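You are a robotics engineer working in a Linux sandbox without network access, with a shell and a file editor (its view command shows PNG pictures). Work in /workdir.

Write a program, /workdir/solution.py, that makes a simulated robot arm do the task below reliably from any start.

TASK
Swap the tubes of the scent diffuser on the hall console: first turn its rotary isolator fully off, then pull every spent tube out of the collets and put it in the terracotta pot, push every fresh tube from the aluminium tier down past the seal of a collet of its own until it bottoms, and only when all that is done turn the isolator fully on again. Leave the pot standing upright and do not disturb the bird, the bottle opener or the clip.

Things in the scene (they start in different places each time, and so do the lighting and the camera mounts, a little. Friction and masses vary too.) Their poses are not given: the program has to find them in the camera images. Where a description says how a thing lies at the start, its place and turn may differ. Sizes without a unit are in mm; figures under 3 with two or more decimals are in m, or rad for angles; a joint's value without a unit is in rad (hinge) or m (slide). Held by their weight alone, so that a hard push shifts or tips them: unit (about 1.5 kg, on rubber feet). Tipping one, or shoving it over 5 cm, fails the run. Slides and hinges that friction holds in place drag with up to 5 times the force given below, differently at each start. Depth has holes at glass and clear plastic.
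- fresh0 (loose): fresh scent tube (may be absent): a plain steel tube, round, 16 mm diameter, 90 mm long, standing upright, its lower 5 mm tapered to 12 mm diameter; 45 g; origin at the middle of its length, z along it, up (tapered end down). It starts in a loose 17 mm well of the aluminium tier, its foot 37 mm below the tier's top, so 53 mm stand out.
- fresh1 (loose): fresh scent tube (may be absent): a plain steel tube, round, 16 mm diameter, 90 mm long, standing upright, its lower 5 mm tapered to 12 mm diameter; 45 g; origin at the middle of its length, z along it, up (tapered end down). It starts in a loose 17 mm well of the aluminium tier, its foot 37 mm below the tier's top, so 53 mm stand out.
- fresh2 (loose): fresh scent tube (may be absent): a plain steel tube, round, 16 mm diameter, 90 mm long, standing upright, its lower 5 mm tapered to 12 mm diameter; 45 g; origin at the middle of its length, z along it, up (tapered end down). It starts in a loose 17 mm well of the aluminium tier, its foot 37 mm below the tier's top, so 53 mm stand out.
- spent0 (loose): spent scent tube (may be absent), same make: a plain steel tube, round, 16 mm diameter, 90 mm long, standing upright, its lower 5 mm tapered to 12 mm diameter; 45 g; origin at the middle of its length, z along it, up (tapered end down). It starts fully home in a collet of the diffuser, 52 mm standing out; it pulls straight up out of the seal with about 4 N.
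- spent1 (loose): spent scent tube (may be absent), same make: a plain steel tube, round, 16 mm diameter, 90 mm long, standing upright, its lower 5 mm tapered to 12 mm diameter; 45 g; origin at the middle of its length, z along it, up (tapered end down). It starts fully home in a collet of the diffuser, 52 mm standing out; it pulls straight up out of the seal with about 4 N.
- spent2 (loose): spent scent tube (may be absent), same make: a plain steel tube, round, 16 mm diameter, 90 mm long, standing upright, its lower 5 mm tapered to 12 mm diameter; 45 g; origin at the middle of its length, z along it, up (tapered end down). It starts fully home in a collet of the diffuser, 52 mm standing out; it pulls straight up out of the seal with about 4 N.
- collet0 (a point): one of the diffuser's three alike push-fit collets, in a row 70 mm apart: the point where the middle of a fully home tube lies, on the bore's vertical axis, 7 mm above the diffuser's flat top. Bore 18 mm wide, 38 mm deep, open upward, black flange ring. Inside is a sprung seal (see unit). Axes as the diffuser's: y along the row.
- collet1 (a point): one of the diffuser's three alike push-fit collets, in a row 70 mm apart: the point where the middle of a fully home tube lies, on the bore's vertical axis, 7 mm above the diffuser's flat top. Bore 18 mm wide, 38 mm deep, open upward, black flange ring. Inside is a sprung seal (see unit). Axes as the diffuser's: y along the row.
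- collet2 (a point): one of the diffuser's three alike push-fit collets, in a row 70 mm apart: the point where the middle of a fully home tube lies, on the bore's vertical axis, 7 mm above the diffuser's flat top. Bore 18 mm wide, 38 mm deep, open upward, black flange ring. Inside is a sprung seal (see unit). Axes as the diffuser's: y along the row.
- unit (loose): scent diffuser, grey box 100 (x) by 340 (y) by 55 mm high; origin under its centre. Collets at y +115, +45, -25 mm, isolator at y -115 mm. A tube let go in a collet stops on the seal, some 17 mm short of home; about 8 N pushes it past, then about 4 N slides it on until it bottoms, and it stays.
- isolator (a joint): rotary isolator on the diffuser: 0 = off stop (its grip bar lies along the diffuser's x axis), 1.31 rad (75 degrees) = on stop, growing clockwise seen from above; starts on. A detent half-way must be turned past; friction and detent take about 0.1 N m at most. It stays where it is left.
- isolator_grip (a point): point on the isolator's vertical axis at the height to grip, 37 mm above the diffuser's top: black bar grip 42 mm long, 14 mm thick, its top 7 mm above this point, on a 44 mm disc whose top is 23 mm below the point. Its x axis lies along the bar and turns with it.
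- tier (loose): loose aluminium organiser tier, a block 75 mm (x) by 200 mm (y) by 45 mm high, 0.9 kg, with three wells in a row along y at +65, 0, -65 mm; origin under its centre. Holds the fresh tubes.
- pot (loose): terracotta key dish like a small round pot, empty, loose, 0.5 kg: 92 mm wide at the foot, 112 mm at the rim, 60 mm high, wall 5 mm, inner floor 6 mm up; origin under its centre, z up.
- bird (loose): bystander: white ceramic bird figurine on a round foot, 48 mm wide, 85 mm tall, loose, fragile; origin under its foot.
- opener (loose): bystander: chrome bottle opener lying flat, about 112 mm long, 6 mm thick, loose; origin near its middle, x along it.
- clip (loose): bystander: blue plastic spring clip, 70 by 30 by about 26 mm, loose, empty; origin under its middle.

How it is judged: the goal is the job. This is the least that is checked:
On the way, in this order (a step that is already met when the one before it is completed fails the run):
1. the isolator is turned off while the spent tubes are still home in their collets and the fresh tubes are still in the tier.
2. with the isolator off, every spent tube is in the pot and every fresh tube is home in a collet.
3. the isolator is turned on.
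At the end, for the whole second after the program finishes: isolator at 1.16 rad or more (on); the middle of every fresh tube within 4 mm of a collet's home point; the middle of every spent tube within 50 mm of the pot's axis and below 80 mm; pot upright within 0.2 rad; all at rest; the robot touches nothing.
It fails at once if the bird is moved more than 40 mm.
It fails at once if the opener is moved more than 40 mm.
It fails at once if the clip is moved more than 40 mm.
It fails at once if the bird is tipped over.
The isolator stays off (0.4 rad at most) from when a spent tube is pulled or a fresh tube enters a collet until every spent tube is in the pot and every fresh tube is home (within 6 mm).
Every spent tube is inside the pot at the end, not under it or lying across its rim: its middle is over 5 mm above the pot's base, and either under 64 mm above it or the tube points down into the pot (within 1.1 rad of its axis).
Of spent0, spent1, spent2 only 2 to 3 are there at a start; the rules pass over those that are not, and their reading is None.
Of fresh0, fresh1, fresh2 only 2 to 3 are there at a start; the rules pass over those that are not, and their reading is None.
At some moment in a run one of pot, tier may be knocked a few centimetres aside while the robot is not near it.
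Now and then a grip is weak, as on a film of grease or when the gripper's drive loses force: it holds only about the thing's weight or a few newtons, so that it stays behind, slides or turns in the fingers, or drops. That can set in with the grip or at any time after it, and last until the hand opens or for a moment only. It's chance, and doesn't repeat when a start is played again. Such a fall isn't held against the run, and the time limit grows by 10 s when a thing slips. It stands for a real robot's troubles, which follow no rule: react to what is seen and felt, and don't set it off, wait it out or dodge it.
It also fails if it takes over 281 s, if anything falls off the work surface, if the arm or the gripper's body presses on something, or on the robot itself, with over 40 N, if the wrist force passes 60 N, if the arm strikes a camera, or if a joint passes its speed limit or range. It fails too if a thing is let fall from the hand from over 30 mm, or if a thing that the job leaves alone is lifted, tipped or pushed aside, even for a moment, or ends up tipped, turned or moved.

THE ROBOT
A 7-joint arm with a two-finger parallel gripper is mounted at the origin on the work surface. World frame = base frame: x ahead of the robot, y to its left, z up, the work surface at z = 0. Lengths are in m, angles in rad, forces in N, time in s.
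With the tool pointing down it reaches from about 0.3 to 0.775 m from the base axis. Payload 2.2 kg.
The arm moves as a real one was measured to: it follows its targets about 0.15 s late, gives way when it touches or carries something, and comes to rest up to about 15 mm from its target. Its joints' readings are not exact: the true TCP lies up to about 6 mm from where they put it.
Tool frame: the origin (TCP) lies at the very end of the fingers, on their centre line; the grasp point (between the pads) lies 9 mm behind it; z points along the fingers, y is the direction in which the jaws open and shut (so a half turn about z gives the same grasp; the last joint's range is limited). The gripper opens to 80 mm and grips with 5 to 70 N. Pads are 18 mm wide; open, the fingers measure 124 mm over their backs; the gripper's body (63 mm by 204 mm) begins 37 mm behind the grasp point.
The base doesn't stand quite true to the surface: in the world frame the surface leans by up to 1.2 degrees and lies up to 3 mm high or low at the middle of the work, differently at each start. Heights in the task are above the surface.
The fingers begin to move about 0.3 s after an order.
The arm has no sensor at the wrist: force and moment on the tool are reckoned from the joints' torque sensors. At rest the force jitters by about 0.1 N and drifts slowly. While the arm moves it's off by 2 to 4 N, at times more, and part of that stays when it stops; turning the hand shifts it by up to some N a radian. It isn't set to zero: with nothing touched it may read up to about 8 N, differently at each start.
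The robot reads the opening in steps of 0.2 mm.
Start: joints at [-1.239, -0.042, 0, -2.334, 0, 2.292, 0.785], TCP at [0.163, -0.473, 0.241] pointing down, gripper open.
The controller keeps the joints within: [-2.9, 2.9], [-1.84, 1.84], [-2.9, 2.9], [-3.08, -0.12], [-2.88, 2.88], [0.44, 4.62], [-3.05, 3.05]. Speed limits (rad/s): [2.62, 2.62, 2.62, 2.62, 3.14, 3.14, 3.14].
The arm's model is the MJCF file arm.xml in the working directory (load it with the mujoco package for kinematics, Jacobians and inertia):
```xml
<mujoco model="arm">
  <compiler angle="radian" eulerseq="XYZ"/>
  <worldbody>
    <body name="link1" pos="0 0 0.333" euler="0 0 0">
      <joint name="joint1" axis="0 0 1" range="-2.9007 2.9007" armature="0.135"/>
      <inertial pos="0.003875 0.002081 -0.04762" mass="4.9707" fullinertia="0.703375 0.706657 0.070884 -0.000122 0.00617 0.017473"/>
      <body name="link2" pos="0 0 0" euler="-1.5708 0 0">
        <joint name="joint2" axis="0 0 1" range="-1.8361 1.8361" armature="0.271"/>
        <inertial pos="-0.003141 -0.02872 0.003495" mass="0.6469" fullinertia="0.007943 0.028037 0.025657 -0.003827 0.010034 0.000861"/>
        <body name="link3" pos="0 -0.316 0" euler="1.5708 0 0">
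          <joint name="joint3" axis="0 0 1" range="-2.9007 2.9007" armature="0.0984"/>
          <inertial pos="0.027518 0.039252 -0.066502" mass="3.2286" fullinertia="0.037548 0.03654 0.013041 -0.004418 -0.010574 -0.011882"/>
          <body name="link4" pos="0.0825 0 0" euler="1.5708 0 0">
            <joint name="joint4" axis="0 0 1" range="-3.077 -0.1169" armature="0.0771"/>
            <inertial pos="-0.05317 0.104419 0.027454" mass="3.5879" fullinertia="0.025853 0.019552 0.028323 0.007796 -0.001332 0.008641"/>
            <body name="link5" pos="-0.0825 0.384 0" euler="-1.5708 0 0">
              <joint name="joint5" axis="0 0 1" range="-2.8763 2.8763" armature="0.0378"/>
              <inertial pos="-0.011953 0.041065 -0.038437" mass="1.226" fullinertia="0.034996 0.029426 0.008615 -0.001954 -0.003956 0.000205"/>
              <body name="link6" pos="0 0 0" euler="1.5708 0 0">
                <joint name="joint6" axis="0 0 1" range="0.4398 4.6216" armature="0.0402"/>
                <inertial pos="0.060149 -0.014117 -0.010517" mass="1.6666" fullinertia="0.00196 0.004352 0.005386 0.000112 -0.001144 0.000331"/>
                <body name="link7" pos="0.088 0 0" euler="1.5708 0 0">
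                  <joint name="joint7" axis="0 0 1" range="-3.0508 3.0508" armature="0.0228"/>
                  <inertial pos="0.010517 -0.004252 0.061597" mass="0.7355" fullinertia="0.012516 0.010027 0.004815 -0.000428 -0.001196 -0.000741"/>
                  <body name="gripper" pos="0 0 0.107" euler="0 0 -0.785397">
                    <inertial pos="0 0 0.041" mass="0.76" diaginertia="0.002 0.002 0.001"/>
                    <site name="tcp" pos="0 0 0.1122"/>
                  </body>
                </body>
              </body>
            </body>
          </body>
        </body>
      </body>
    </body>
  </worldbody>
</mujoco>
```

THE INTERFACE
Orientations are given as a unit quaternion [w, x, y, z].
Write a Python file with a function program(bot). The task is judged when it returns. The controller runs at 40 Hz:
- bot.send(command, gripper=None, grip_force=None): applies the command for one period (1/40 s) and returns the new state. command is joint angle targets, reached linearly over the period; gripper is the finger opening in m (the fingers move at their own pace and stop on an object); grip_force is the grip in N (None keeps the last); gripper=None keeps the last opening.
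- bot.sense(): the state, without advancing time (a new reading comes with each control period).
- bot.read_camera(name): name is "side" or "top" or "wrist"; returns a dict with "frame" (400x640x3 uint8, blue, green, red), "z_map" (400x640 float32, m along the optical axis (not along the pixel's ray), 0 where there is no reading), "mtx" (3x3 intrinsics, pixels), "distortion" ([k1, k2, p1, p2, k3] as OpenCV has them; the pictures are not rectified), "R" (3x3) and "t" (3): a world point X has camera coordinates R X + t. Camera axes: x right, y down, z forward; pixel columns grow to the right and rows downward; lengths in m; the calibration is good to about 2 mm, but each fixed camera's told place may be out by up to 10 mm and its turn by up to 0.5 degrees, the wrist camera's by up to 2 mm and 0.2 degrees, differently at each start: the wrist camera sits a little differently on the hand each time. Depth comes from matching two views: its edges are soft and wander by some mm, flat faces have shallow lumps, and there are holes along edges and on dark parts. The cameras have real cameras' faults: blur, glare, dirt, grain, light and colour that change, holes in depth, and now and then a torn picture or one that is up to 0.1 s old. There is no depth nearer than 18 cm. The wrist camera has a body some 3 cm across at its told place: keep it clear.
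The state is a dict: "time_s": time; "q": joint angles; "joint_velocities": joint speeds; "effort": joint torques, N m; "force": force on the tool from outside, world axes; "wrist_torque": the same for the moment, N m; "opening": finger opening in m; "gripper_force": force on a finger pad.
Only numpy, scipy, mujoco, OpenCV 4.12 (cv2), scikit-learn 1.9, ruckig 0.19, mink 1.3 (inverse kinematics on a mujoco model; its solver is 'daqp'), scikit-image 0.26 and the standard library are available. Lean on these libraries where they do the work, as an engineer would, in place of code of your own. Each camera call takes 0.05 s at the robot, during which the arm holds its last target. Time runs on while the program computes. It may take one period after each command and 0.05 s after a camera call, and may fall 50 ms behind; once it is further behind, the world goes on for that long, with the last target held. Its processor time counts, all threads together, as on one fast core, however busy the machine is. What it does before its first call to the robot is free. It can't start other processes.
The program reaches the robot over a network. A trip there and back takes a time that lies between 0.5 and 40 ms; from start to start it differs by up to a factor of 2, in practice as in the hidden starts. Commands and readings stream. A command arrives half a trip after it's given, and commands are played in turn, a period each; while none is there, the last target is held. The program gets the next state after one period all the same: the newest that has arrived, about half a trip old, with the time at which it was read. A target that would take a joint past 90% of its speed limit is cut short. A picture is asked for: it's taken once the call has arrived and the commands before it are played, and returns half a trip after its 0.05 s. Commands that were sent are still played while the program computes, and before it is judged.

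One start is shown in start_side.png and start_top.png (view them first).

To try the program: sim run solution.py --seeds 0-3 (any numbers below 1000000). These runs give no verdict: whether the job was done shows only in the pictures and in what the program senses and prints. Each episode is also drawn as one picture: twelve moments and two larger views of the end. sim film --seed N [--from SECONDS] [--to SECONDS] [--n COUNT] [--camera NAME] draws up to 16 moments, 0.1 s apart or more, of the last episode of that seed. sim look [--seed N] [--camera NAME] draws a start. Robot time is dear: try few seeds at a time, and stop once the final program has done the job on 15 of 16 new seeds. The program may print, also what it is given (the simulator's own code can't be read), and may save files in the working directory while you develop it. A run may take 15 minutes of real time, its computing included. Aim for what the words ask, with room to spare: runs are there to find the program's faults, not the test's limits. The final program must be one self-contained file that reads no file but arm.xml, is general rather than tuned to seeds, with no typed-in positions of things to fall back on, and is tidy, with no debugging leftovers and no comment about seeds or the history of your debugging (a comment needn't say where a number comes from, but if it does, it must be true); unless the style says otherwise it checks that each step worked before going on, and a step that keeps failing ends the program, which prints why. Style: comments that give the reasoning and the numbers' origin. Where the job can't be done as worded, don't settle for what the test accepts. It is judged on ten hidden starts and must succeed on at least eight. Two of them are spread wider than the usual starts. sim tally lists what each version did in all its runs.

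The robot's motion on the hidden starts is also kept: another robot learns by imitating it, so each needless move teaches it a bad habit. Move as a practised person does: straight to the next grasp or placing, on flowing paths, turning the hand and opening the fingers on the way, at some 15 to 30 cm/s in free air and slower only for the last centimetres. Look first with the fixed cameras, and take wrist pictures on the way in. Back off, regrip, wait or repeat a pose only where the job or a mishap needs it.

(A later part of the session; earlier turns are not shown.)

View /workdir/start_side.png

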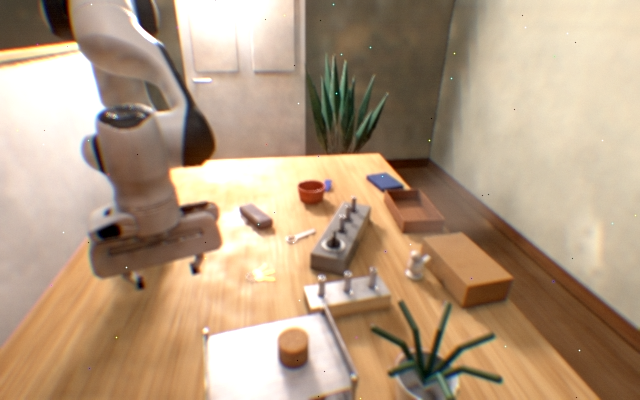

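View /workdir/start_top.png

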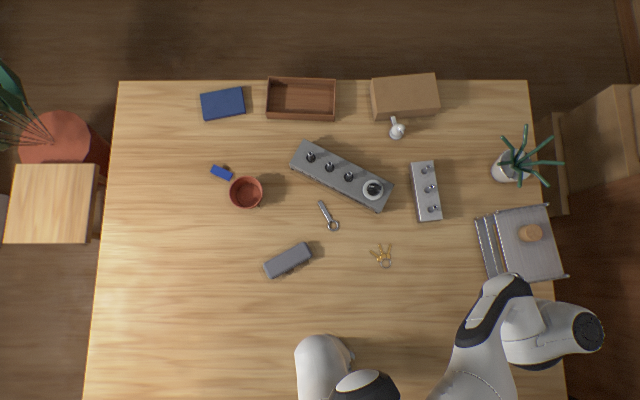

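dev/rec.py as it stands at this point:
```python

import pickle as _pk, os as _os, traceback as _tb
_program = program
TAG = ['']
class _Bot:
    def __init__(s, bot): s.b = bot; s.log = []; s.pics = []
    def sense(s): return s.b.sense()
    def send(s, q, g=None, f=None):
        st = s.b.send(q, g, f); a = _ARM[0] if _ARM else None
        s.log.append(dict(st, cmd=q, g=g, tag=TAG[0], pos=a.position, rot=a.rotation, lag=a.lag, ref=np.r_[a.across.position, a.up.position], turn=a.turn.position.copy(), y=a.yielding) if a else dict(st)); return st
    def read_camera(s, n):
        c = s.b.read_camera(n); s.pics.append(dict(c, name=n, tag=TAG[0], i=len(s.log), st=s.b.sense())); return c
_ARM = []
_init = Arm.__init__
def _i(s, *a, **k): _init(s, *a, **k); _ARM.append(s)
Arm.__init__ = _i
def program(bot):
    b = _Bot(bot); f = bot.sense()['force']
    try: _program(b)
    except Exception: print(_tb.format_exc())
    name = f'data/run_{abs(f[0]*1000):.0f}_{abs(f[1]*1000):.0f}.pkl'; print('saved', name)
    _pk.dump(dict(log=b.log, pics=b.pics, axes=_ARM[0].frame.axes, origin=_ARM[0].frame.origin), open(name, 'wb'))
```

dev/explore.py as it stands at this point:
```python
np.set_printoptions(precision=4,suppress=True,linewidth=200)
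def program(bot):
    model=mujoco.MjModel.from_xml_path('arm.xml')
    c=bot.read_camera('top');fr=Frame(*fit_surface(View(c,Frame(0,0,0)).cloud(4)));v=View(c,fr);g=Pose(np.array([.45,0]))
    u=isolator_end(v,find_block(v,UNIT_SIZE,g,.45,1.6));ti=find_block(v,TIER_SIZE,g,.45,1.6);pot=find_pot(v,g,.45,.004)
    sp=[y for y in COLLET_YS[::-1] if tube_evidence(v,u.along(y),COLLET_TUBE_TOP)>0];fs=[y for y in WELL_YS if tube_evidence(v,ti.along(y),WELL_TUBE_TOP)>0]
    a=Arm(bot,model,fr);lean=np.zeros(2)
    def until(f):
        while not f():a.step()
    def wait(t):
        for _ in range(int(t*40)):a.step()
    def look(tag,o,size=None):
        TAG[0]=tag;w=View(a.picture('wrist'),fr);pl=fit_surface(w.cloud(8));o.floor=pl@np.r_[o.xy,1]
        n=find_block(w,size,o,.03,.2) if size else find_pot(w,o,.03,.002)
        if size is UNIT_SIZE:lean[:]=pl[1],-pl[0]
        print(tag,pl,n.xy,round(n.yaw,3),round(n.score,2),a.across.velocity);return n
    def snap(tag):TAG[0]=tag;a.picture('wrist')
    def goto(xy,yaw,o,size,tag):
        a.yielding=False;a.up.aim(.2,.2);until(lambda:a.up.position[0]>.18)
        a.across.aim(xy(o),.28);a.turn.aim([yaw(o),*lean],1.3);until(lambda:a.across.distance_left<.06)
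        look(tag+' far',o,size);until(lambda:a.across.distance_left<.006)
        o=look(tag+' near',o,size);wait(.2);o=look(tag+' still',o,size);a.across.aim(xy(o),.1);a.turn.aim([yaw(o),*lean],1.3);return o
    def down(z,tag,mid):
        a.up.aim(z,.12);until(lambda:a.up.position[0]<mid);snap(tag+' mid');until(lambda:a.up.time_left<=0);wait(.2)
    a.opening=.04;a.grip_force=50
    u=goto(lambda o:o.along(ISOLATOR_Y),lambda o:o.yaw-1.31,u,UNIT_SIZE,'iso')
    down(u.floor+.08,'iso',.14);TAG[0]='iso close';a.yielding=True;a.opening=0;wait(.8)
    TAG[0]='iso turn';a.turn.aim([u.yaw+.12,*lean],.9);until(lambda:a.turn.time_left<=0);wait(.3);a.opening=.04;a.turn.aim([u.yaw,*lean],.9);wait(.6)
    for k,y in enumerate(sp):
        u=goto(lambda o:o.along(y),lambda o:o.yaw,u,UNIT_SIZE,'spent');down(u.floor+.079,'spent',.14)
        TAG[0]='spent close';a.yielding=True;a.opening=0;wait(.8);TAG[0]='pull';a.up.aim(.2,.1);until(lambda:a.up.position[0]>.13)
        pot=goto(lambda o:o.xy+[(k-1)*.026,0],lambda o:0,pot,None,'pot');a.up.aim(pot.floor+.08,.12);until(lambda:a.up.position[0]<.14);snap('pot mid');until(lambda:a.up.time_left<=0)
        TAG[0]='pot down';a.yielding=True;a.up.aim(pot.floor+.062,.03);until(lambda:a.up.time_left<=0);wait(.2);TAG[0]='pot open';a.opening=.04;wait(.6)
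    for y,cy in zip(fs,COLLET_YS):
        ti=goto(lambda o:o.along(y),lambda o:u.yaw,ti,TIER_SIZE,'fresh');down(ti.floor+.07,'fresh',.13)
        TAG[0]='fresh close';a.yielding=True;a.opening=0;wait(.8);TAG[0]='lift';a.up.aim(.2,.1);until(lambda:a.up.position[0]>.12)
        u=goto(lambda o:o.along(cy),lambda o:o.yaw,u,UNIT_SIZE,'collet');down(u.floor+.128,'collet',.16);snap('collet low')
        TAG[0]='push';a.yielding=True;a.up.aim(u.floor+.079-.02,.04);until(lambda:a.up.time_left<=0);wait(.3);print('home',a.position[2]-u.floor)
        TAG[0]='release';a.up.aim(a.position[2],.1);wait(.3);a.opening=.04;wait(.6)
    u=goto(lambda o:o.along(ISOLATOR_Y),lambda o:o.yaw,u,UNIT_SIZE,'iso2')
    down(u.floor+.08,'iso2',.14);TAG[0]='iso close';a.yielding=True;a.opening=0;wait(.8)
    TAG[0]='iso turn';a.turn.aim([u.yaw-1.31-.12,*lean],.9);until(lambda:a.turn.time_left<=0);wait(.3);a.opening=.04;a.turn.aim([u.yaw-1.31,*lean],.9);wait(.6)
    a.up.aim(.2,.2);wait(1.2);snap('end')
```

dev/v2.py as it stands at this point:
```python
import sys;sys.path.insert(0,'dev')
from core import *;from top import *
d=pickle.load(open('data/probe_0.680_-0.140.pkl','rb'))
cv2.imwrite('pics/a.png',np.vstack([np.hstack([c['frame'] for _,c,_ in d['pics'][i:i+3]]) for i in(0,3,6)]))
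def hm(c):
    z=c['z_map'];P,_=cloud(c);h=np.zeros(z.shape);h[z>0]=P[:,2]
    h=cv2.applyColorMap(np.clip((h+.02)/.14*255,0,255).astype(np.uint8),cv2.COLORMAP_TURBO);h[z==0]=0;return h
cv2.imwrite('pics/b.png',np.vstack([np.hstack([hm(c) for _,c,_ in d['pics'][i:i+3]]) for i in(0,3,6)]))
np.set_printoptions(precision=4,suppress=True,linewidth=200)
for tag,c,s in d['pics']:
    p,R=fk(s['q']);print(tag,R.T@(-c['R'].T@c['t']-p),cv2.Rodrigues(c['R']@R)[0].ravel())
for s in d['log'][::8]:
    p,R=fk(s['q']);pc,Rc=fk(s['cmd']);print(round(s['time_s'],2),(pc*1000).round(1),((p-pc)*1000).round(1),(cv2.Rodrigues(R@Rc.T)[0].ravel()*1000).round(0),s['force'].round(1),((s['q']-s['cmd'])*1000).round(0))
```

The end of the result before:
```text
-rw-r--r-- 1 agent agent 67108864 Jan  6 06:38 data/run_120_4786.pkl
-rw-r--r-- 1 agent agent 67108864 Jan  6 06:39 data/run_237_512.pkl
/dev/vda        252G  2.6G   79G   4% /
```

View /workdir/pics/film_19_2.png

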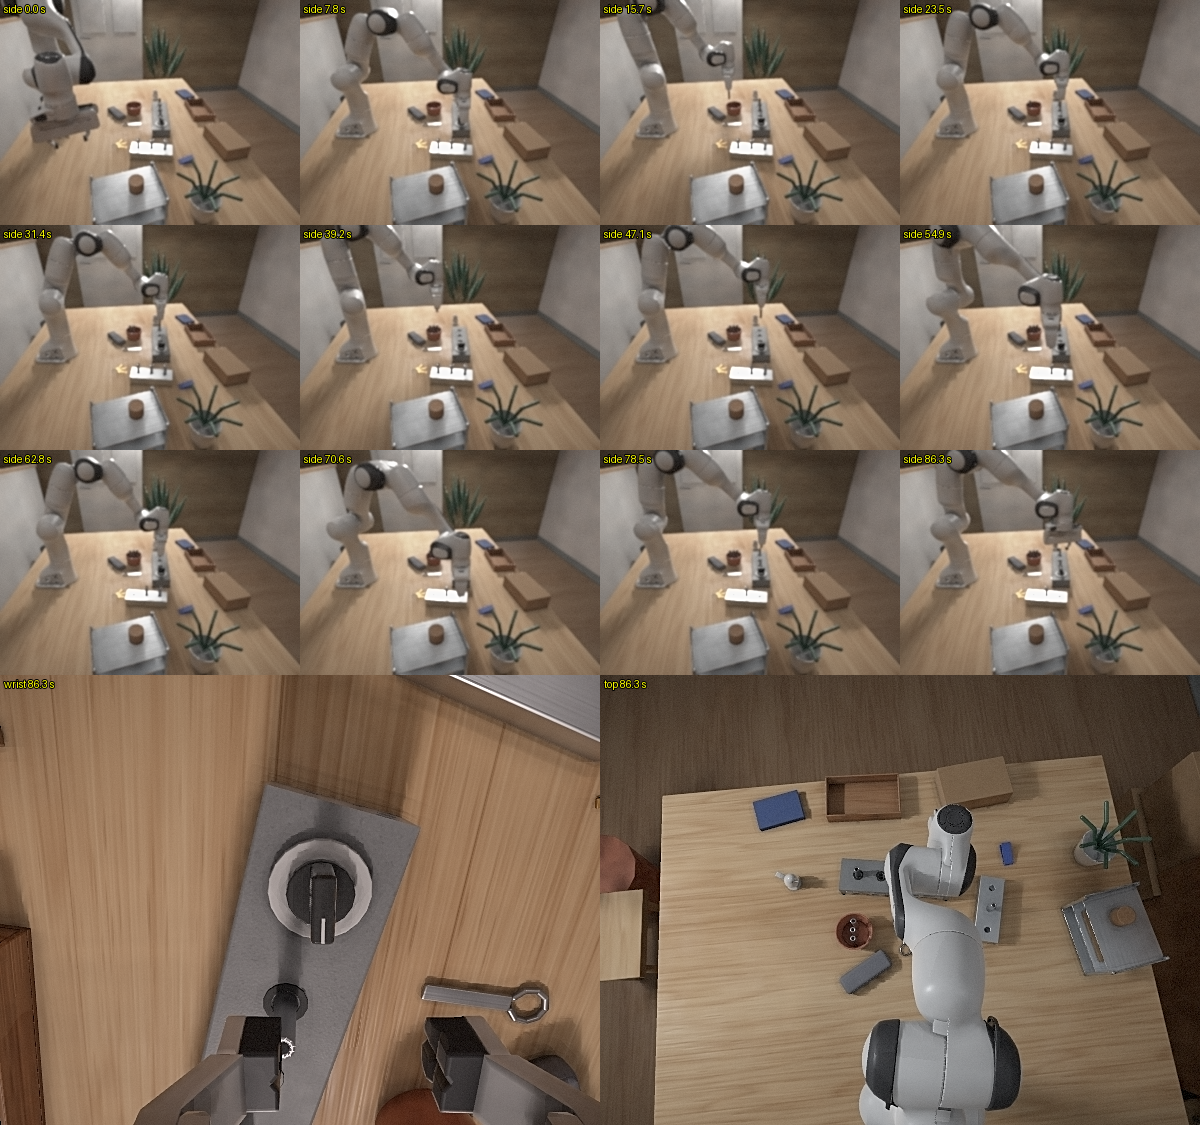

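```bash
cd /workdir; python - <<'E'
s=open('dev/rec.py').read()
s=s[:s.index("    name = f'data")]+"""    name = f'data/r{abs(f[0]*1000):.0f}_{abs(f[1]*1000):.0f}'; print('saved', name); _os.makedirs(name, exist_ok=True)
    for p in b.pics: p['z_map'] = (p['z_map']*1e4).clip(0,65000).astype(np.uint16)
    _pk.dump(dict(log=b.log, axes=_ARM[0].frame.axes, origin=_ARM[0].frame.origin), open(name+'/log.pkl', 'wb'))
    for k in range(0, max(len(b.pics),200), 40): _pk.dump(b.pics[k:k+40], open(name+f'/p{k:03d}.pkl', 'wb'))
"""
open('dev/rec.py','w').write(s)
s=open('dev/explore.py').read()
s=s.replace("o=look(tag+' near',o,size);wait(.2);o=look(tag+' still',o,size);","o=look(tag+' near',o,size);")
s=s.replace("o,.03,.2)","o,.06,.2)").replace("w,o,.03,.002","w,o,.06,.003").replace("        print(tag,pl,n.xy,round(n.yaw,3),round(n.score,2),a.across.velocity);return n","        return n")
s=s.replace("w=View(a.picture('wrist'),fr);pl=fit_surface(w.cloud(8));","""w=View(a.picture('wrist'),fr);pl=fit_surface(w.cloud(8));lean[:]=pl[1],-pl[0]
        E=Rotation.from_rotvec([-pl[1],pl[0],0]).as_matrix();w.eye=a.position+E@(w.eye-a.position);w.rotation=w.rotation@E.T;pl=fit_surface(w.cloud(8));""").replace("        if size is UNIT_SIZE:lean[:]=pl[1],-pl[0]\n","")
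s=s.replace("u.yaw+.12","u.yaw+.06").replace("-1.31-.12","-1.31-.06")
open('dev/explore.py','w').write(s)
E
cat src/a_arm.py src/b_see.py dev/explore.py dev/rec.py > dev/x.py; time sim run dev/x.py --seeds 8-11
```

```text
seed 8: ran (74.41 s, 0.5 s of it while the program computed)
  peaks (forces smoothed over 0.04 s; joint_speed as a share of its limit): {'wrist_N': 23.21, 'joint_speed': 0.49}
  printed:
    home 0.07773849803904959
    home 0.07808053059977124
    home 0.08038258431514825
    saved data/r604_1220
seed 9: ran (69.68 s, 0.22 s of it while the program computed)
  peaks (forces smoothed over 0.04 s; joint_speed as a share of its limit): {'wrist_N': 44.49, 'joint_speed': 0.29}
  printed:
    home 0.07602680414954016
    home 0.07906141562199892
    saved data/r1593_956
seed 10: ran (80.32 s, 0.16 s of it while the program computed)
  peaks (forces smoothed over 0.04 s; joint_speed as a share of its limit): {'wrist_N': 39.62, 'joint_speed': 0.34}
  printed:
    home 0.07903628270646373
    home 0.0787832045136898
    home 0.08219706638576335
    saved data/r2215_6754
seed 11: ran (60.41 s, 0.52 s of it while the program computed)
  peaks (forces smoothed over 0.04 s; joint_speed as a share of its limit): {'wrist_N': 22.33, 'joint_speed': 0.35}
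  printed:
    home 0.07856291199616718
    home 0.07801396884447777
    saved data/r3106_2561
seed 8 drawn, picture: /workdir/pics/film_23_8.png
seed 9 drawn, picture: /workdir/pics/film_23_9.png
seed 10 drawn, picture: /workdir/pics/film_23_10.png
seed 11 drawn, picture: /workdir/pics/film_23_11.png
4 run

real	5m17.322s
user	0m0.047s
sys	0m0.015s
```

```bash
cd /workdir; cat > dev/lib.py <<'E'
import pickle,glob,time,sys,os
import numpy as np,cv2
np.set_printoptions(precision=1,suppress=True,linewidth=220)
def load(d):
    L=pickle.load(open(d+'/log.pkl','rb'));P=sum([pickle.load(open(f,'rb')) for f in sorted(glob.glob(d+'/p*.pkl'))],[])
    for p in P:p['z_map']=p['z_map'].astype(np.float32)/1e4
    return L,P
def sheet(ims,n,name,scale=1):
    ims=[cv2.resize(i,None,fx=scale,fy=scale,interpolation=cv2.INTER_AREA) for i in ims];ims+=[ims[0]*0]*(-len(ims)%n)
    cv2.imwrite(name,np.vstack([np.hstack(ims[i:i+n]) for i in range(0,len(ims),n)]))
def show(L,t0,t1,k=2):
    for s in [s for s in L['log'] if t0<=s['time_s']<=t1][::k]:
        print(f"{s['time_s']:.2f} {s['tag']:12s}",s['pos']*1000,s['lag']*1000,s['force'],f"Mz {s['wrist_torque'][2]:.2f} yaw {np.arctan2(s['rot'][1,0],s['rot'][0,0]):.3f} {s['turn'][0]:.3f} op {s['opening']*1000:.1f} {s['gripper_force']:.0f}")
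def segs(L):
    o=[]
    for s in L['log']:
        if not o or o[-1][0]!=s['tag']:o.append([s['tag'],s['time_s'],0,0])
        o[-1][2]=s['time_s'];o[-1][3]=max(o[-1][3],np.linalg.norm(s['force']-L['log'][0]['force']))
    return o
E
python - <<'E'
exec(open('dev/lib.py').read())
for d in('r1593_956','r2215_6754'):
    L,P=load('data/'+d);print([(t,round(a,1),round(f)) for t,a,b,f in segs(L) if f>9])
L,P=load('data/r604_1220');S=segs(L)
g=lambda n,k=0:[s for s in S if s[0]==n][k]
show(L,g('iso close')[1]-.5,g('iso turn')[2]-1,3);print()
show(L,g('spent close')[1]-.5,g('pull')[1]+1,3);print()
show(L,g('pot down')[1]-.3,g('pot open')[1]+.7,3);print()
show(L,g('push')[1],g('release')[1]+.9,3)
ims=[]
for d in('r604_1220','r1593_956','r2215_6754','r3106_2561'):
    L,P=load('data/'+d)
    for t in('spent mid','pot near','fresh mid','collet mid'):ims.append([p for p in P if p['tag']==t][1]['frame'])
sheet(ims,4,'pics/a.png',.75)
E
```

View /workdir/pics/a.png

```text
[('iso close', 4.3, 10), ('iso turn', 5.1, 9), ('pull', 11.8, 12), ('pot down', 15.4, 11), ('pull', 21.6, 13), ('pot down', 25.5, 14), ('pull', 32.0, 13), ('pot down', 36.0, 14), ('push', 46.3, 45), ('release', 48.5, 18), ('push', 57.0, 33), ('release', 59.2, 21), ('iso close', 63.3, 13), ('iso turn', 64.1, 9)]
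[('iso close', 4.1, 13), ('pull', 11.6, 11), ('pot down', 15.6, 10), ('pull', 21.7, 10), ('pot mid', 24.8, 19), ('pot down', 25.4, 9), ('spent close', 30.4, 10), ('pull', 31.2, 10), ('pot down', 34.6, 10), ('push', 44.8, 57), ('release', 47.0, 23), ('push', 56.4, 28), ('release', 58.5, 22), ('push', 67.8, 48), ('release', 70.0, 19)]
3.39 iso mid      [ 511.9 -125.1  108.8] [0.8 0.7 0.2] [-1.4  0.2  4.8] Mz 0.13 yaw -1.604 -1.605 op 40.0 0
3.47 iso mid      [ 512.2 -123.6  100.4] [ 0.5 -0.8 -0.4] [-1.8  1.7  3.8] Mz 0.19 yaw -1.603 -1.605 op 40.0 0
3.54 iso mid      [ 512.4 -122.5   91.8] [ 0.3 -1.9 -0.5] [-2.1  1.2  3.1] Mz 0.18 yaw -1.603 -1.605 op 40.0 0
3.62 iso mid      [ 512.9 -122.6   84.8] [-0.2 -1.8  0.3] [-1.8  3.1  2.3] Mz 0.29 yaw -1.604 -1.605 op 40.0 0
3.69 iso mid      [ 513.6 -123.2   81.8] [-0.9 -1.2  0.8] [0.4 3.6 2.9] Mz 0.19 yaw -1.605 -1.605 op 40.0 0
3.77 iso mid      [ 513.9 -124.1   81.8] [-1.2 -0.3  0.6] [-1.   2.8  3.8] Mz 0.24 yaw -1.606 -1.605 op 40.0 0
3.84 iso mid      [ 513.9 -124.7   82. ] [-1.2  0.3  0.4] [-0.7  2.1  4. ] Mz 0.16 yaw -1.607 -1.605 op 40.0 0
3.92 iso close    [ 514.  -124.8   82.2] [-1.3  0.4  0.2] [-1.3  3.7  3.5] Mz 0.28 yaw -1.607 -1.605 op 40.0 0
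3.99 iso close    [ 514.  -124.8   82.3] [-1.3  0.4  0.1] [-0.7  2.6  4.1] Mz 0.17 yaw -1.607 -1.605 op 40.0 0
4.07 iso close    [ 514.  -124.8   82.3] [-1.3  0.4  0.1] [-1.4  2.3  3.4] Mz 0.22 yaw -1.607 -1.605 op 40.0 0
4.14 iso close    [ 514.  -124.8   82.3] [-1.3  0.4  0.2] [-1.5  2.2  3.2] Mz 0.22 yaw -1.607 -1.605 op 40.0 0
4.22 iso close    [ 514.  -124.8   82.3] [-1.3  0.4  0.1] [-1.7  2.8  3. ] Mz 0.25 yaw -1.607 -1.605 op 39.6 0
4.29 iso close    [ 514.  -124.8   82.3] [-1.3  0.4  0.1] [-1.   2.6  3.2] Mz 0.21 yaw -1.607 -1.605 op 34.5 0
4.37 iso close    [ 514.  -124.8   82.3] [-1.3  0.4  0.1] [-0.8  2.6  3.3] Mz 0.20 yaw -1.607 -1.605 op 27.5 0
4.44 iso close    [ 514.  -124.8   82.3] [-1.3  0.4  0.1] [-0.7  2.6  3.6] Mz 0.19 yaw -1.607 -1.605 op 20.1 0
4.52 iso close    [ 513.6 -124.7   82.1] [-0.9  0.3  0.3] [-6.   2.5  8.2] Mz 0.19 yaw -1.607 -1.605 op 13.8 49
4.59 iso close    [ 513.2 -124.8   82.2] [-0.5  0.4  0.2] [-5.9  2.5  6.8] Mz 0.28 yaw -1.608 -1.605 op 13.8 49
4.67 iso close    [ 513.2 -124.8   82.2] [-0.5  0.4  0.2] [-5.8  2.8  6.7] Mz 0.26 yaw -1.608 -1.605 op 13.8 49
4.74 iso turn     [ 513.2 -124.8   82.2] [-0.5  0.4  0.2] [-5.5  2.7  6.5] Mz 0.28 yaw -1.608 -1.604 op 13.8 49
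4.82 iso turn     [ 513.2 -124.8   82.2] [-0.5  0.4  0.2] [-5.7  3.1  6.6] Mz 0.28 yaw -1.608 -1.596 op 13.8 49
4.89 iso turn     [ 513.2 -124.8   82.2] [-0.5  0.4  0.2] [-5.   2.4  7. ] Mz 0.07 yaw -1.606 -1.576 op 13.8 49
4.97 iso turn     [ 513.2 -124.8   82.2] [-0.5  0.4  0.2] [-5.3  2.9  6.6] Mz 0.14 yaw -1.597 -1.540 op 13.8 49
5.04 iso turn     [ 513.2 -124.8   82.2] [-0.5  0.4  0.2] [-2.2  2.3  4.9] Mz 0.06 yaw -1.572 -1.487 op 13.8 49
5.12 iso turn     [ 513.3 -124.8   82.2] [-0.5  0.4  0.2] [1.3 1.  1.1] Mz -0.03 yaw -1.529 -1.425 op 13.8 49
5.19 iso turn     [ 513.4 -124.7   82.2] [-0.6  0.3  0.2] [2.8 1.2 0.1] Mz 0.01 yaw -1.470 -1.357 op 13.8 49
5.27 iso turn     [ 513.6 -124.7   82.2] [-0.9  0.3  0.2] [ 2.2 -0.5 -0.8] Mz -0.03 yaw -1.400 -1.290 op 13.8 49
5.34 iso turn     [ 513.8 -124.6   82.2] [-1.1  0.2  0.2] [ 2.   0.1 -0.5] Mz 0.03 yaw -1.329 -1.222 op 13.8 49
5.42 iso turn     [ 514.  -124.6   82.2] [-1.3  0.2  0.2] [ 4.3 -0.2  1.3] Mz -0.16 yaw -1.260 -1.155 op 13.8 49
5.49 iso turn     [ 514.2 -124.5   82.2] [-1.5  0.1  0.2] [ 4.3  1.2 -2. ] Mz -0.16 yaw -1.191 -1.087 op 13.8 49
5.57 iso turn     [ 514.4 -124.4   82.2] [-1.7  0.   0.2] [ 4.   1.6 -1.6] Mz -0.16 yaw -1.124 -1.020 op 13.8 49
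5.64 iso turn     [ 514.5 -124.3   82.2] [-1.8 -0.1  0.2] [ 5.9 -1.  -0.3] Mz -0.34 yaw -1.057 -0.952 op 13.8 49
5.72 iso turn     [ 514.6 -124.2   82.2] [-1.8 -0.2  0.2] [ 4.3 -1.7 -1. ] Mz -0.20 yaw -0.989 -0.885 op 13.8 49
5.79 iso turn     [ 514.6 -124.    82.2] [-1.9 -0.4  0.2] [ 7.3 -0.7 -1.1] Mz -0.44 yaw -0.921 -0.817 op 13.8 49
5.87 iso turn     [ 514.6 -123.9   82.2] [-1.9 -0.6  0.2] [ 2.8 -1.6  0.4] Mz -0.04 yaw -0.854 -0.750 op 13.8 49
5.94 iso turn     [ 514.7 -123.7   82.2] [-2.  -0.7  0.2] [ 7.  -1.1  1.5] Mz -0.38 yaw -0.786 -0.682 op 13.8 49
6.02 iso turn     [ 514.7 -123.6   82.2] [-2.  -0.9  0.2] [ 6.3 -0.1 -0.3] Mz -0.32 yaw -0.718 -0.615 op 13.8 49
6.09 iso turn     [ 514.8 -123.4   82.2] [-2.  -1.   0.2] [ 6.8 -1.3  0. ] Mz -0.35 yaw -0.651 -0.547 op 13.8 49
6.17 iso turn     [ 514.8 -123.2   82.2] [-2.1 -1.2  0.2] [ 6.7  0.6 -1.9] Mz -0.34 yaw -0.583 -0.480 op 13.8 49
6.24 iso turn     [ 514.8 -123.    82.2] [-2.1 -1.4  0.2] [ 7.1  0.1 -0.6] Mz -0.38 yaw -0.516 -0.413 op 13.8 49
6.32 iso turn     [ 514.9 -122.9   82.2] [-2.2 -1.6  0.2] [ 8.   2.1 -0.7] Mz -0.47 yaw -0.448 -0.350 op 13.8 49
6.39 iso turn     [ 514.9 -122.7   82.2] [-2.2 -1.7  0.2] [7.7 1.5 0.4] Mz -0.37 yaw -0.382 -0.298 op 13.8 49
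6.47 iso turn     [ 514.9 -122.6   82.2] [-2.2 -1.8  0.2] [ 7.3 -0.9  0.3] Mz -0.32 yaw -0.321 -0.262 op 13.6 50
6.54 iso turn     [ 515.  -122.5   82.2] [-2.3 -1.9  0.2] [5.9 0.  0.4] Mz -0.94 yaw -0.276 -0.243 op 13.6 50
6.62 iso turn     [ 515.  -122.6   82.2] [-2.3 -1.8  0.2] [ 8.3  1.2 -1.7] Mz -0.93 yaw -0.260 -0.236 op 13.8 50
6.69 iso turn     [ 515.  -122.6   82.1] [-2.2 -1.8  0.3] [ 7.3  1.5 -0.1] Mz -0.98 yaw -0.253 -0.235 op 13.8 50
6.77 iso turn     [ 515.  -122.6   82.1] [-2.3 -1.8  0.3] [7.7 1.  1.2] Mz -0.92 yaw -0.256 -0.235 op 13.6 50
6.84 iso turn     [ 515.  -122.7   82.1] [-2.3 -1.7  0.3] [7.1 1.1 1.6] Mz -0.85 yaw -0.259 -0.235 op 13.6 50
6.92 iso turn     [ 515.  -122.7   82.1] [-2.3 -1.7  0.3] [7.4 1.3 2.5] Mz -0.90 yaw -0.260 -0.235 op 13.6 50
6.99 iso turn     [ 515.  -122.7   82.1] [-2.3 -1.7  0.3] [7.3 1.6 2.7] Mz -0.91 yaw -0.260 -0.235 op 13.6 50
7.07 iso turn     [ 515.1 -122.7   82.1] [-2.3 -1.7  0.3] [6.8 1.9 2.8] Mz -0.92 yaw -0.261 -0.236 op 13.6 50
7.14 iso turn     [ 515.1 -122.7   82.1] [-2.3 -1.7  0.3] [6.4 1.8 3.3] Mz -0.89 yaw -0.261 -0.243 op 13.6 50
7.22 iso turn     [ 515.1 -122.7   82.1] [-2.4 -1.7  0.3] [6.3 1.  4.2] Mz -0.85 yaw -0.262 -0.258 op 13.6 50
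7.29 iso turn     [ 515.1 -122.7   82.1] [-2.3 -1.7  0.4] [3.9 2.1 3.7] Mz -0.51 yaw -0.269 -0.276 op 13.6 50
7.37 iso turn     [ 515.1 -122.7   82.1] [-2.3 -1.7  0.3] [ 3.2 -3.   3.1] Mz -0.04 yaw -0.282 -0.289 op 15.4 0
7.44 iso turn     [ 514.8 -123.6   82.1] [-2.1 -0.8  0.4] [ 4.5 -0.1  3.8] Mz -0.33 yaw -0.293 -0.294 op 21.4 0
7.52 iso turn     [ 514.5 -125.2   82.1] [-1.7  0.8  0.4] [4.4 0.  4.3] Mz -0.36 yaw -0.303 -0.295 op 28.7 0
7.59 iso turn     [ 514.3 -125.7   82.1] [-1.6  1.3  0.4] [4.8 0.8 4.8] Mz -0.38 yaw -0.304 -0.295 op 36.1 0
7.67 iso turn     [ 514.3 -125.7   82.1] [-1.6  1.2  0.4] [4.6 0.9 4.9] Mz -0.38 yaw -0.304 -0.295 op 39.2 0

10.23 spent mid    [540.7 -34.6 110.9] [ 0.2 -0.9 -1.9] [ 4.4 -0.3  4.6] Mz -0.30 yaw -0.295 -0.297 op 40.0 0
10.31 spent mid    [540.8 -35.1 106.9] [ 0.1 -0.3 -6.9] [ 5.5 -0.1  4.5] Mz -0.38 yaw -0.296 -0.297 op 40.0 0
10.38 spent mid    [540.4 -35.4  99.3] [ 0.4 -0.  -8. ] [ 5.2 -1.   3.2] Mz -0.31 yaw -0.296 -0.297 op 40.0 0
10.46 spent mid    [540.  -35.4  89.7] [ 0.9 -0.1 -5.1] [4.3 0.2 3.8] Mz -0.33 yaw -0.296 -0.297 op 40.0 0
10.53 spent mid    [539.9 -35.2  82.6] [ 1.  -0.2 -0.7] [ 4.3 -0.3  3.2] Mz -0.29 yaw -0.296 -0.297 op 40.0 0
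10.61 spent mid    [540.3 -35.2  79.4] [ 0.6 -0.3  2.1] [5.  0.3 5.2] Mz -0.38 yaw -0.296 -0.297 op 40.0 0
10.68 spent mid    [541.2 -35.3  78.7] [-0.3 -0.1  2.8] [4.8 0.  3.3] Mz -0.35 yaw -0.296 -0.297 op 40.0 0
10.76 spent close  [543.2 -35.6  80.1] [-2.3  0.1  1.4] [ 5.2 -0.5  4. ] Mz -0.32 yaw -0.296 -0.297 op 40.0 0
10.83 spent close  [544.4 -35.7  81.6] [-3.5  0.2 -0.1] [ 6.  -1.9  3.7] Mz -0.34 yaw -0.296 -0.297 op 40.0 0
10.91 spent close  [544.6 -35.7  82. ] [-3.7  0.2 -0.5] [ 5.1 -2.1  2.7] Mz -0.27 yaw -0.296 -0.297 op 40.0 0
10.98 spent close  [544.6 -35.7  81.9] [-3.7  0.2 -0.4] [ 5.  -1.6  3.3] Mz -0.28 yaw -0.296 -0.297 op 40.0 0
11.06 spent close  [544.6 -35.7  82. ] [-3.7  0.2 -0.4] [ 4.3 -1.2  3.7] Mz -0.24 yaw -0.296 -0.297 op 39.6 0
11.13 spent close  [544.6 -35.7  82. ] [-3.7  0.2 -0.4] [ 4.6 -0.7  3.1] Mz -0.29 yaw -0.296 -0.297 op 34.5 0
11.21 spent close  [544.6 -35.7  82. ] [-3.7  0.2 -0.4] [ 4.2 -0.1  2.8] Mz -0.30 yaw -0.296 -0.297 op 27.5 0
11.28 spent close  [544.6 -35.7  82. ] [-3.7  0.2 -0.4] [4.2 0.1 2.9] Mz -0.29 yaw -0.296 -0.297 op 20.1 0
11.36 spent close  [544.6 -35.8  81.9] [-3.7  0.3 -0.4] [ 4.4 -1.4  4.2] Mz -0.28 yaw -0.296 -0.297 op 15.0 50
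11.43 spent close  [544.5 -36.3  81.9] [-3.6  0.8 -0.4] [4.  0.9 3.9] Mz -0.33 yaw -0.297 -0.297 op 15.0 50
11.51 spent close  [544.5 -36.3  81.9] [-3.6  0.8 -0.4] [4.  0.5 3.7] Mz -0.30 yaw -0.297 -0.297 op 15.0 50
11.58 pull         [544.5 -36.3  81.9] [-3.6  0.8 -0.4] [ 4.4 -0.3  3.4] Mz -0.29 yaw -0.297 -0.297 op 15.0 50
11.66 pull         [544.5 -36.3  82. ] [-3.6  0.8 -0.3] [ 4.4 -0.4  0.2] Mz -0.27 yaw -0.297 -0.297 op 15.0 50
11.73 pull         [544.6 -36.3  82.4] [-3.7  0.8  1.1] [ 5.4  0.1 -4. ] Mz -0.31 yaw -0.297 -0.297 op 15.0 50
11.81 pull         [544.5 -36.3  84.5] [-3.6  0.9  4.3] [ 4.9 -1.  -4.4] Mz -0.31 yaw -0.297 -0.297 op 15.0 50
11.88 pull         [544.3 -36.4  89.4] [-3.4  1.   6.7] [ 4.6 -1.1 -4.6] Mz -0.28 yaw -0.297 -0.297 op 15.0 50
11.96 pull         [544.2 -36.7  95.4] [-3.3  1.3  8.2] [ 5.6 -0.6 -4.2] Mz -0.40 yaw -0.298 -0.297 op 15.0 50
12.03 pull         [544.8 -37.2 103.2] [-3.9  1.7  7.9] [5.9 1.  1. ] Mz -0.44 yaw -0.299 -0.297 op 15.0 50
12.11 pull         [545.4 -37.4 113.8] [-4.5  1.9  4.8] [6.1 0.5 3.1] Mz -0.43 yaw -0.299 -0.297 op 15.0 50
12.18 pull         [545.5 -37.6 124.7] [-4.6  2.2  1.4] [6.5 1.4 1.8] Mz -0.51 yaw -0.299 -0.297 op 15.0 50
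12.26 pull         [545.2 -37.8 134.4] [-4.3  2.3 -0.8] [ 4.1 -0.1  4.4] Mz -0.26 yaw -0.300 -0.297 op 15.0 50
12.33 pull         [544.5 -37.7 143.1] [-3.6  2.3 -1. ] [4.8 0.5 2.5] Mz -0.37 yaw -0.300 -0.297 op 15.0 50
12.41 pull         [543.4 -37.6 153.6] [-2.5  2.1  0.1] [ 2.3 -2.2  0.2] Mz -0.07 yaw -0.299 -0.297 op 15.0 50
12.48 pull         [542.2 -37.2 166.9] [-1.3  1.8  0.5] [ 3.3 -0.3  2.2] Mz -0.22 yaw -0.298 -0.297 op 15.0 50

15.15 pot mid      [ 323.1 -302.6  109.5] [-0.1 -0.7 -0.5] [7.7 0.  4.8] Mz -0.39 yaw 0.003 0.000 op 15.0 50
15.22 pot mid      [ 323.1 -302.6  100.9] [-0.  -0.7 -0.9] [ 6.6 -0.5  4.3] Mz -0.32 yaw 0.002 0.000 op 15.0 50
15.30 pot mid      [ 323.1 -302.9   92. ] [ 0.  -0.4 -0.7] [3.8 0.8 2.2] Mz -0.26 yaw 0.001 0.000 op 15.0 50
15.38 pot mid      [ 323.3 -303.6   84.6] [-0.2  0.3  0.3] [6.8 0.3 0.3] Mz -0.38 yaw 0.001 0.000 op 15.0 50
15.45 pot down     [ 323.7 -304.3   81.1] [-0.7  1.1  1.2] [7.1 0.9 3.2] Mz -0.44 yaw 0.000 0.000 op 15.0 50
15.53 pot down     [ 323.8 -304.6   80.9] [-0.7  1.3  1.2] [5.7 1.2 2.8] Mz -0.40 yaw 0.000 0.000 op 15.0 50
15.60 pot down     [ 323.8 -304.8   81. ] [-0.7  1.5  0.7] [7.2 0.2 3.2] Mz -0.41 yaw -0.000 0.000 op 15.0 50
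15.68 pot down     [ 323.3 -304.3   79.4] [-0.2  1.   0.3] [5.3 0.3 1.4] Mz -0.29 yaw -0.000 0.000 op 15.0 50
15.75 pot down     [ 323.  -303.9   76.8] [0.1 0.6 0.6] [ 6.7 -0.3  4.8] Mz -0.32 yaw -0.000 0.000 op 15.0 50
15.82 pot down     [ 323.  -303.8   74.4] [0.1 0.5 0.8] [5.5 0.7 5.5] Mz -0.34 yaw 0.000 0.000 op 15.0 50
15.90 pot down     [ 323.1 -303.8   72.2] [-0.   0.5  0.8] [7.3 0.4 3.2] Mz -0.44 yaw 0.000 0.000 op 15.0 50
15.97 pot down     [ 323.3 -303.8   70. ] [-0.2  0.5  0.8] [ 4.6  2.1 10.9] Mz -0.36 yaw 0.000 0.000 op 15.0 50
16.05 pot down     [ 324.3 -304.7   69.8] [-1.2  1.4 -1.4] [5.5 1.8 9.6] Mz -0.35 yaw 0.001 0.000 op 15.0 50
16.12 pot down     [ 324.5 -304.8   69.8] [-1.4  1.6 -3.5] [ 5.2  1.1 11.3] Mz -0.28 yaw 0.002 0.000 op 15.0 50
16.20 pot down     [ 324.6 -304.9   69.8] [-1.5  1.7 -5.4] [4.3 0.  8.4] Mz -0.21 yaw 0.002 0.000 op 15.0 50
16.27 pot down     [ 324.7 -305.    69.8] [-1.7  1.8 -5.7] [ 4.1 -0.5  8.3] Mz -0.19 yaw 0.002 0.000 op 15.0 50
16.35 pot down     [ 324.7 -305.    69.8] [-1.7  1.8 -5.7] [ 4.1 -0.4  8.3] Mz -0.19 yaw 0.002 0.000 op 15.0 50
16.43 pot open     [ 324.7 -305.    69.8] [-1.7  1.8 -5.7] [ 3.9 -0.4  8.3] Mz -0.19 yaw 0.002 0.000 op 15.0 50
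16.50 pot open     [ 324.7 -305.    69.8] [-1.7  1.8 -5.7] [ 4.2 -0.3  8.4] Mz -0.19 yaw 0.002 0.000 op 15.0 50
16.57 pot open     [ 324.7 -305.    69.8] [-1.7  1.8 -5.7] [ 4.2 -0.2  8.5] Mz -0.19 yaw 0.002 0.000 op 15.0 50
16.65 pot open     [ 324.7 -305.    69.8] [-1.7  1.8 -5.7] [ 4.2 -0.1  8.5] Mz -0.19 yaw 0.002 0.000 op 15.0 50
16.73 pot open     [ 324.7 -305.    69.8] [-1.7  1.8 -5.7] [4.3 0.1 8.2] Mz -0.22 yaw 0.002 0.000 op 15.4 13
16.80 pot open     [ 324.6 -304.9   69.6] [-1.5  1.7 -5.5] [ 4.  -0.1  3.9] Mz -0.19 yaw 0.002 0.000 op 20.5 0
16.88 pot open     [ 324.1 -304.4   68.3] [-1.   1.1 -4.2] [5.3 0.1 3.4] Mz -0.27 yaw 0.002 0.000 op 27.5 0
16.95 pot open     [ 323.5 -303.9   67. ] [-0.5  0.6 -2.9] [ 6.2 -0.4  2.8] Mz -0.30 yaw 0.002 0.000 op 34.9 0
17.02 pot open     [ 323.3 -303.6   66.4] [-0.2  0.4 -2.3] [ 5.8 -0.6  3.7] Mz -0.28 yaw 0.002 0.000 op 39.0 0

38.37 push         [590.8  98.7 131.6] [-0.7  0.6 -0.6] [4.5 0.6 3.8] Mz -0.35 yaw -0.301 -0.300 op 15.0 50
38.44 push         [590.7  98.5 131.1] [-0.6  0.8 -0.2] [5.  0.4 4. ] Mz -0.38 yaw -0.302 -0.300 op 15.0 50
38.52 push         [590.7  98.5 131. ] [-0.5  0.8 -0.5] [ 5.3 -1.7  4.7] Mz -0.26 yaw -0.302 -0.300 op 15.0 50
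38.59 push         [590.1  98.4 129.1] [ 0.   0.9 -0.8] [5.2 0.9 4.9] Mz -0.43 yaw -0.302 -0.300 op 15.0 50
38.67 push         [589.8  98.3 125.2] [0.4 0.9 0.1] [5.4 1.4 3.2] Mz -0.46 yaw -0.301 -0.300 op 15.0 50
38.74 push         [589.8  98.4 121.4] [0.3 0.9 0.8] [ 4.9 -0.3  2.5] Mz -0.34 yaw -0.301 -0.300 op 15.0 50
38.82 push         [589.9  98.4 118.2] [0.2 0.8 1. ] [3.1 0.4 6.4] Mz -0.34 yaw -0.301 -0.300 op 15.0 50
38.89 push         [589.3  98.3 115.5] [0.9 0.9 0.7] [ 2.  -2.1  4.1] Mz -0.21 yaw -0.301 -0.300 op 15.0 50
38.97 push         [588.8  98.3 113.3] [ 1.4  1.  -0.1] [ 4.5 -0.6  4.5] Mz -0.42 yaw -0.301 -0.300 op 15.0 50
39.04 push         [588.5  98.2 110.6] [ 1.6  1.  -0.4] [2.2 0.7 6.3] Mz -0.32 yaw -0.301 -0.300 op 15.0 50
39.12 push         [588.4  98.3 107.3] [ 1.7  1.  -0.1] [ 1.9 -0.5  4.6] Mz -0.24 yaw -0.301 -0.300 op 15.0 50
39.19 push         [588.3  98.3 103.8] [1.8 1.  0.4] [ 1.5 -0.5  2.9] Mz -0.23 yaw -0.301 -0.300 op 15.0 50
39.27 push         [588.2  98.3 100.4] [1.9 1.  0.8] [2.8 0.7 8.5] Mz -0.40 yaw -0.301 -0.300 op 15.0 50
39.34 push         [588.4  98.4  98.4] [ 1.8  0.9 -0.2] [ 1.4 -0.6 10. ] Mz -0.30 yaw -0.301 -0.300 op 15.0 50
39.42 push         [588.5  98.4  98.1] [ 1.7  0.9 -2.9] [ 1.1 -0.8 11.1] Mz -0.30 yaw -0.301 -0.300 op 15.0 50
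39.49 push         [588.5  98.4  98. ] [ 1.6  0.8 -5.7] [ 0.  -0.9 13.8] Mz -0.28 yaw -0.301 -0.300 op 15.0 50
39.57 push         [588.6  98.4  97.7] [ 1.5  0.8 -8.5] [-0.3 -1.1 15.2] Mz -0.27 yaw -0.301 -0.300 op 15.0 50
39.64 push         [588.7  98.5  97.2] [  1.5   0.8 -11. ] [-1.  -3.9 14.9] Mz -0.12 yaw -0.301 -0.300 op 15.0 50
39.72 push         [588.5  98.4  95.3] [  1.7   0.9 -12.1] [ 0.3 -0.8 11.7] Mz -0.27 yaw -0.301 -0.300 op 15.0 50
39.79 push         [588.1  98.4  90.9] [  2.1   0.9 -10.6] [ 0.7 -1.8 11.2] Mz -0.25 yaw -0.301 -0.300 op 15.0 50
39.87 push         [587.8  98.4  85.2] [ 2.3  0.9 -8. ] [ 0.9 -0.9 11.4] Mz -0.30 yaw -0.300 -0.300 op 15.0 50
39.94 push         [588.   98.5  80.7] [ 2.1  0.8 -6.5] [-4.4 -3.3 21.2] Mz -0.36 yaw -0.300 -0.300 op 15.0 50
40.02 push         [588.2  98.2  80.9] [ 1.9  1.1 -9.6] [-4.1 -3.3 21.7] Mz -0.34 yaw -0.301 -0.300 op 15.0 50
40.09 push         [588.2  98.2  80.8] [  1.9   1.1 -12.6] [-3.7 -3.6 22.6] Mz -0.35 yaw -0.301 -0.300 op 15.0 50
40.17 push         [588.1  98.2  80.8] [  2.    1.1 -15.5] [-3.6 -3.6 25.5] Mz -0.35 yaw -0.301 -0.300 op 15.0 50
40.24 push         [588.1  98.2  80.7] [  2.    1.1 -18.1] [-3.6 -3.7 25.4] Mz -0.35 yaw -0.301 -0.300 op 15.0 50
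40.32 push         [588.1  98.2  80.7] [  2.    1.1 -18.7] [-3.5 -3.6 25.3] Mz -0.36 yaw -0.301 -0.300 op 15.0 50
40.39 push         [588.1  98.2  80.7] [  2.    1.1 -18.7] [-3.7 -3.8 25.5] Mz -0.35 yaw -0.301 -0.300 op 15.0 50
40.47 push         [588.1  98.2  80.7] [  2.    1.1 -18.7] [-3.5 -3.6 25.5] Mz -0.36 yaw -0.301 -0.300 op 15.0 50
40.54 push         [588.1  98.2  80.7] [  2.    1.1 -18.7] [-3.6 -3.5 25.5] Mz -0.36 yaw -0.301 -0.300 op 15.0 50
40.62 release      [588.1  98.2  80.7] [  2.    1.1 -18.7] [-3.6 -3.8 25.6] Mz -0.36 yaw -0.301 -0.300 op 15.0 50
40.69 release      [588.1  98.2  80.7] [  2.    1.1 -18.6] [-3.3 -3.3 21.9] Mz -0.33 yaw -0.301 -0.300 op 15.0 50
40.77 release      [588.1  98.2  81.1] [  2.1   1.1 -17.2] [ 1.2 -1.1 10.6] Mz -0.43 yaw -0.301 -0.300 op 15.0 50
40.84 release      [587.6  98.1  81.3] [  2.5   1.1 -12.5] [ 2. -1.  7.] Mz -0.31 yaw -0.301 -0.300 op 15.0 50
40.92 release      [587.6  98.2  81.4] [ 2.6  1.1 -6.6] [ 2.6 -0.9  6.9] Mz -0.34 yaw -0.300 -0.300 op 15.0 50
40.99 release      [587.6  98.2  81.3] [ 2.6  1.1 -2.1] [ 2.8 -0.8  6.9] Mz -0.36 yaw -0.301 -0.300 op 15.0 50
41.07 release      [587.6  98.2  81.4] [ 2.6  1.1 -0.7] [ 2.7 -0.6  7. ] Mz -0.34 yaw -0.300 -0.300 op 15.0 50
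41.14 release      [587.6  98.2  81.4] [ 2.6  1.1 -0.7] [ 2.5 -0.8  6.9] Mz -0.34 yaw -0.300 -0.300 op 15.0 50
41.22 release      [587.6  98.2  81.4] [ 2.6  1.1 -0.7] [ 4.8 -0.7  3.5] Mz -0.27 yaw -0.300 -0.300 op 16.8 0
41.29 release      [587.7  98.2  81.4] [ 2.5  1.  -0.7] [ 5.  -0.8  1.9] Mz -0.30 yaw -0.300 -0.300 op 22.6 0
41.37 release      [587.8  98.2  81.6] [ 2.3  1.  -0.9] [ 5.1 -0.7  1.1] Mz -0.32 yaw -0.300 -0.300 op 29.8 0
41.44 release      [587.9  98.3  81.6] [ 2.2  1.  -0.9] [ 4.4 -1.4  1. ] Mz -0.25 yaw -0.300 -0.300 op 36.9 0
```

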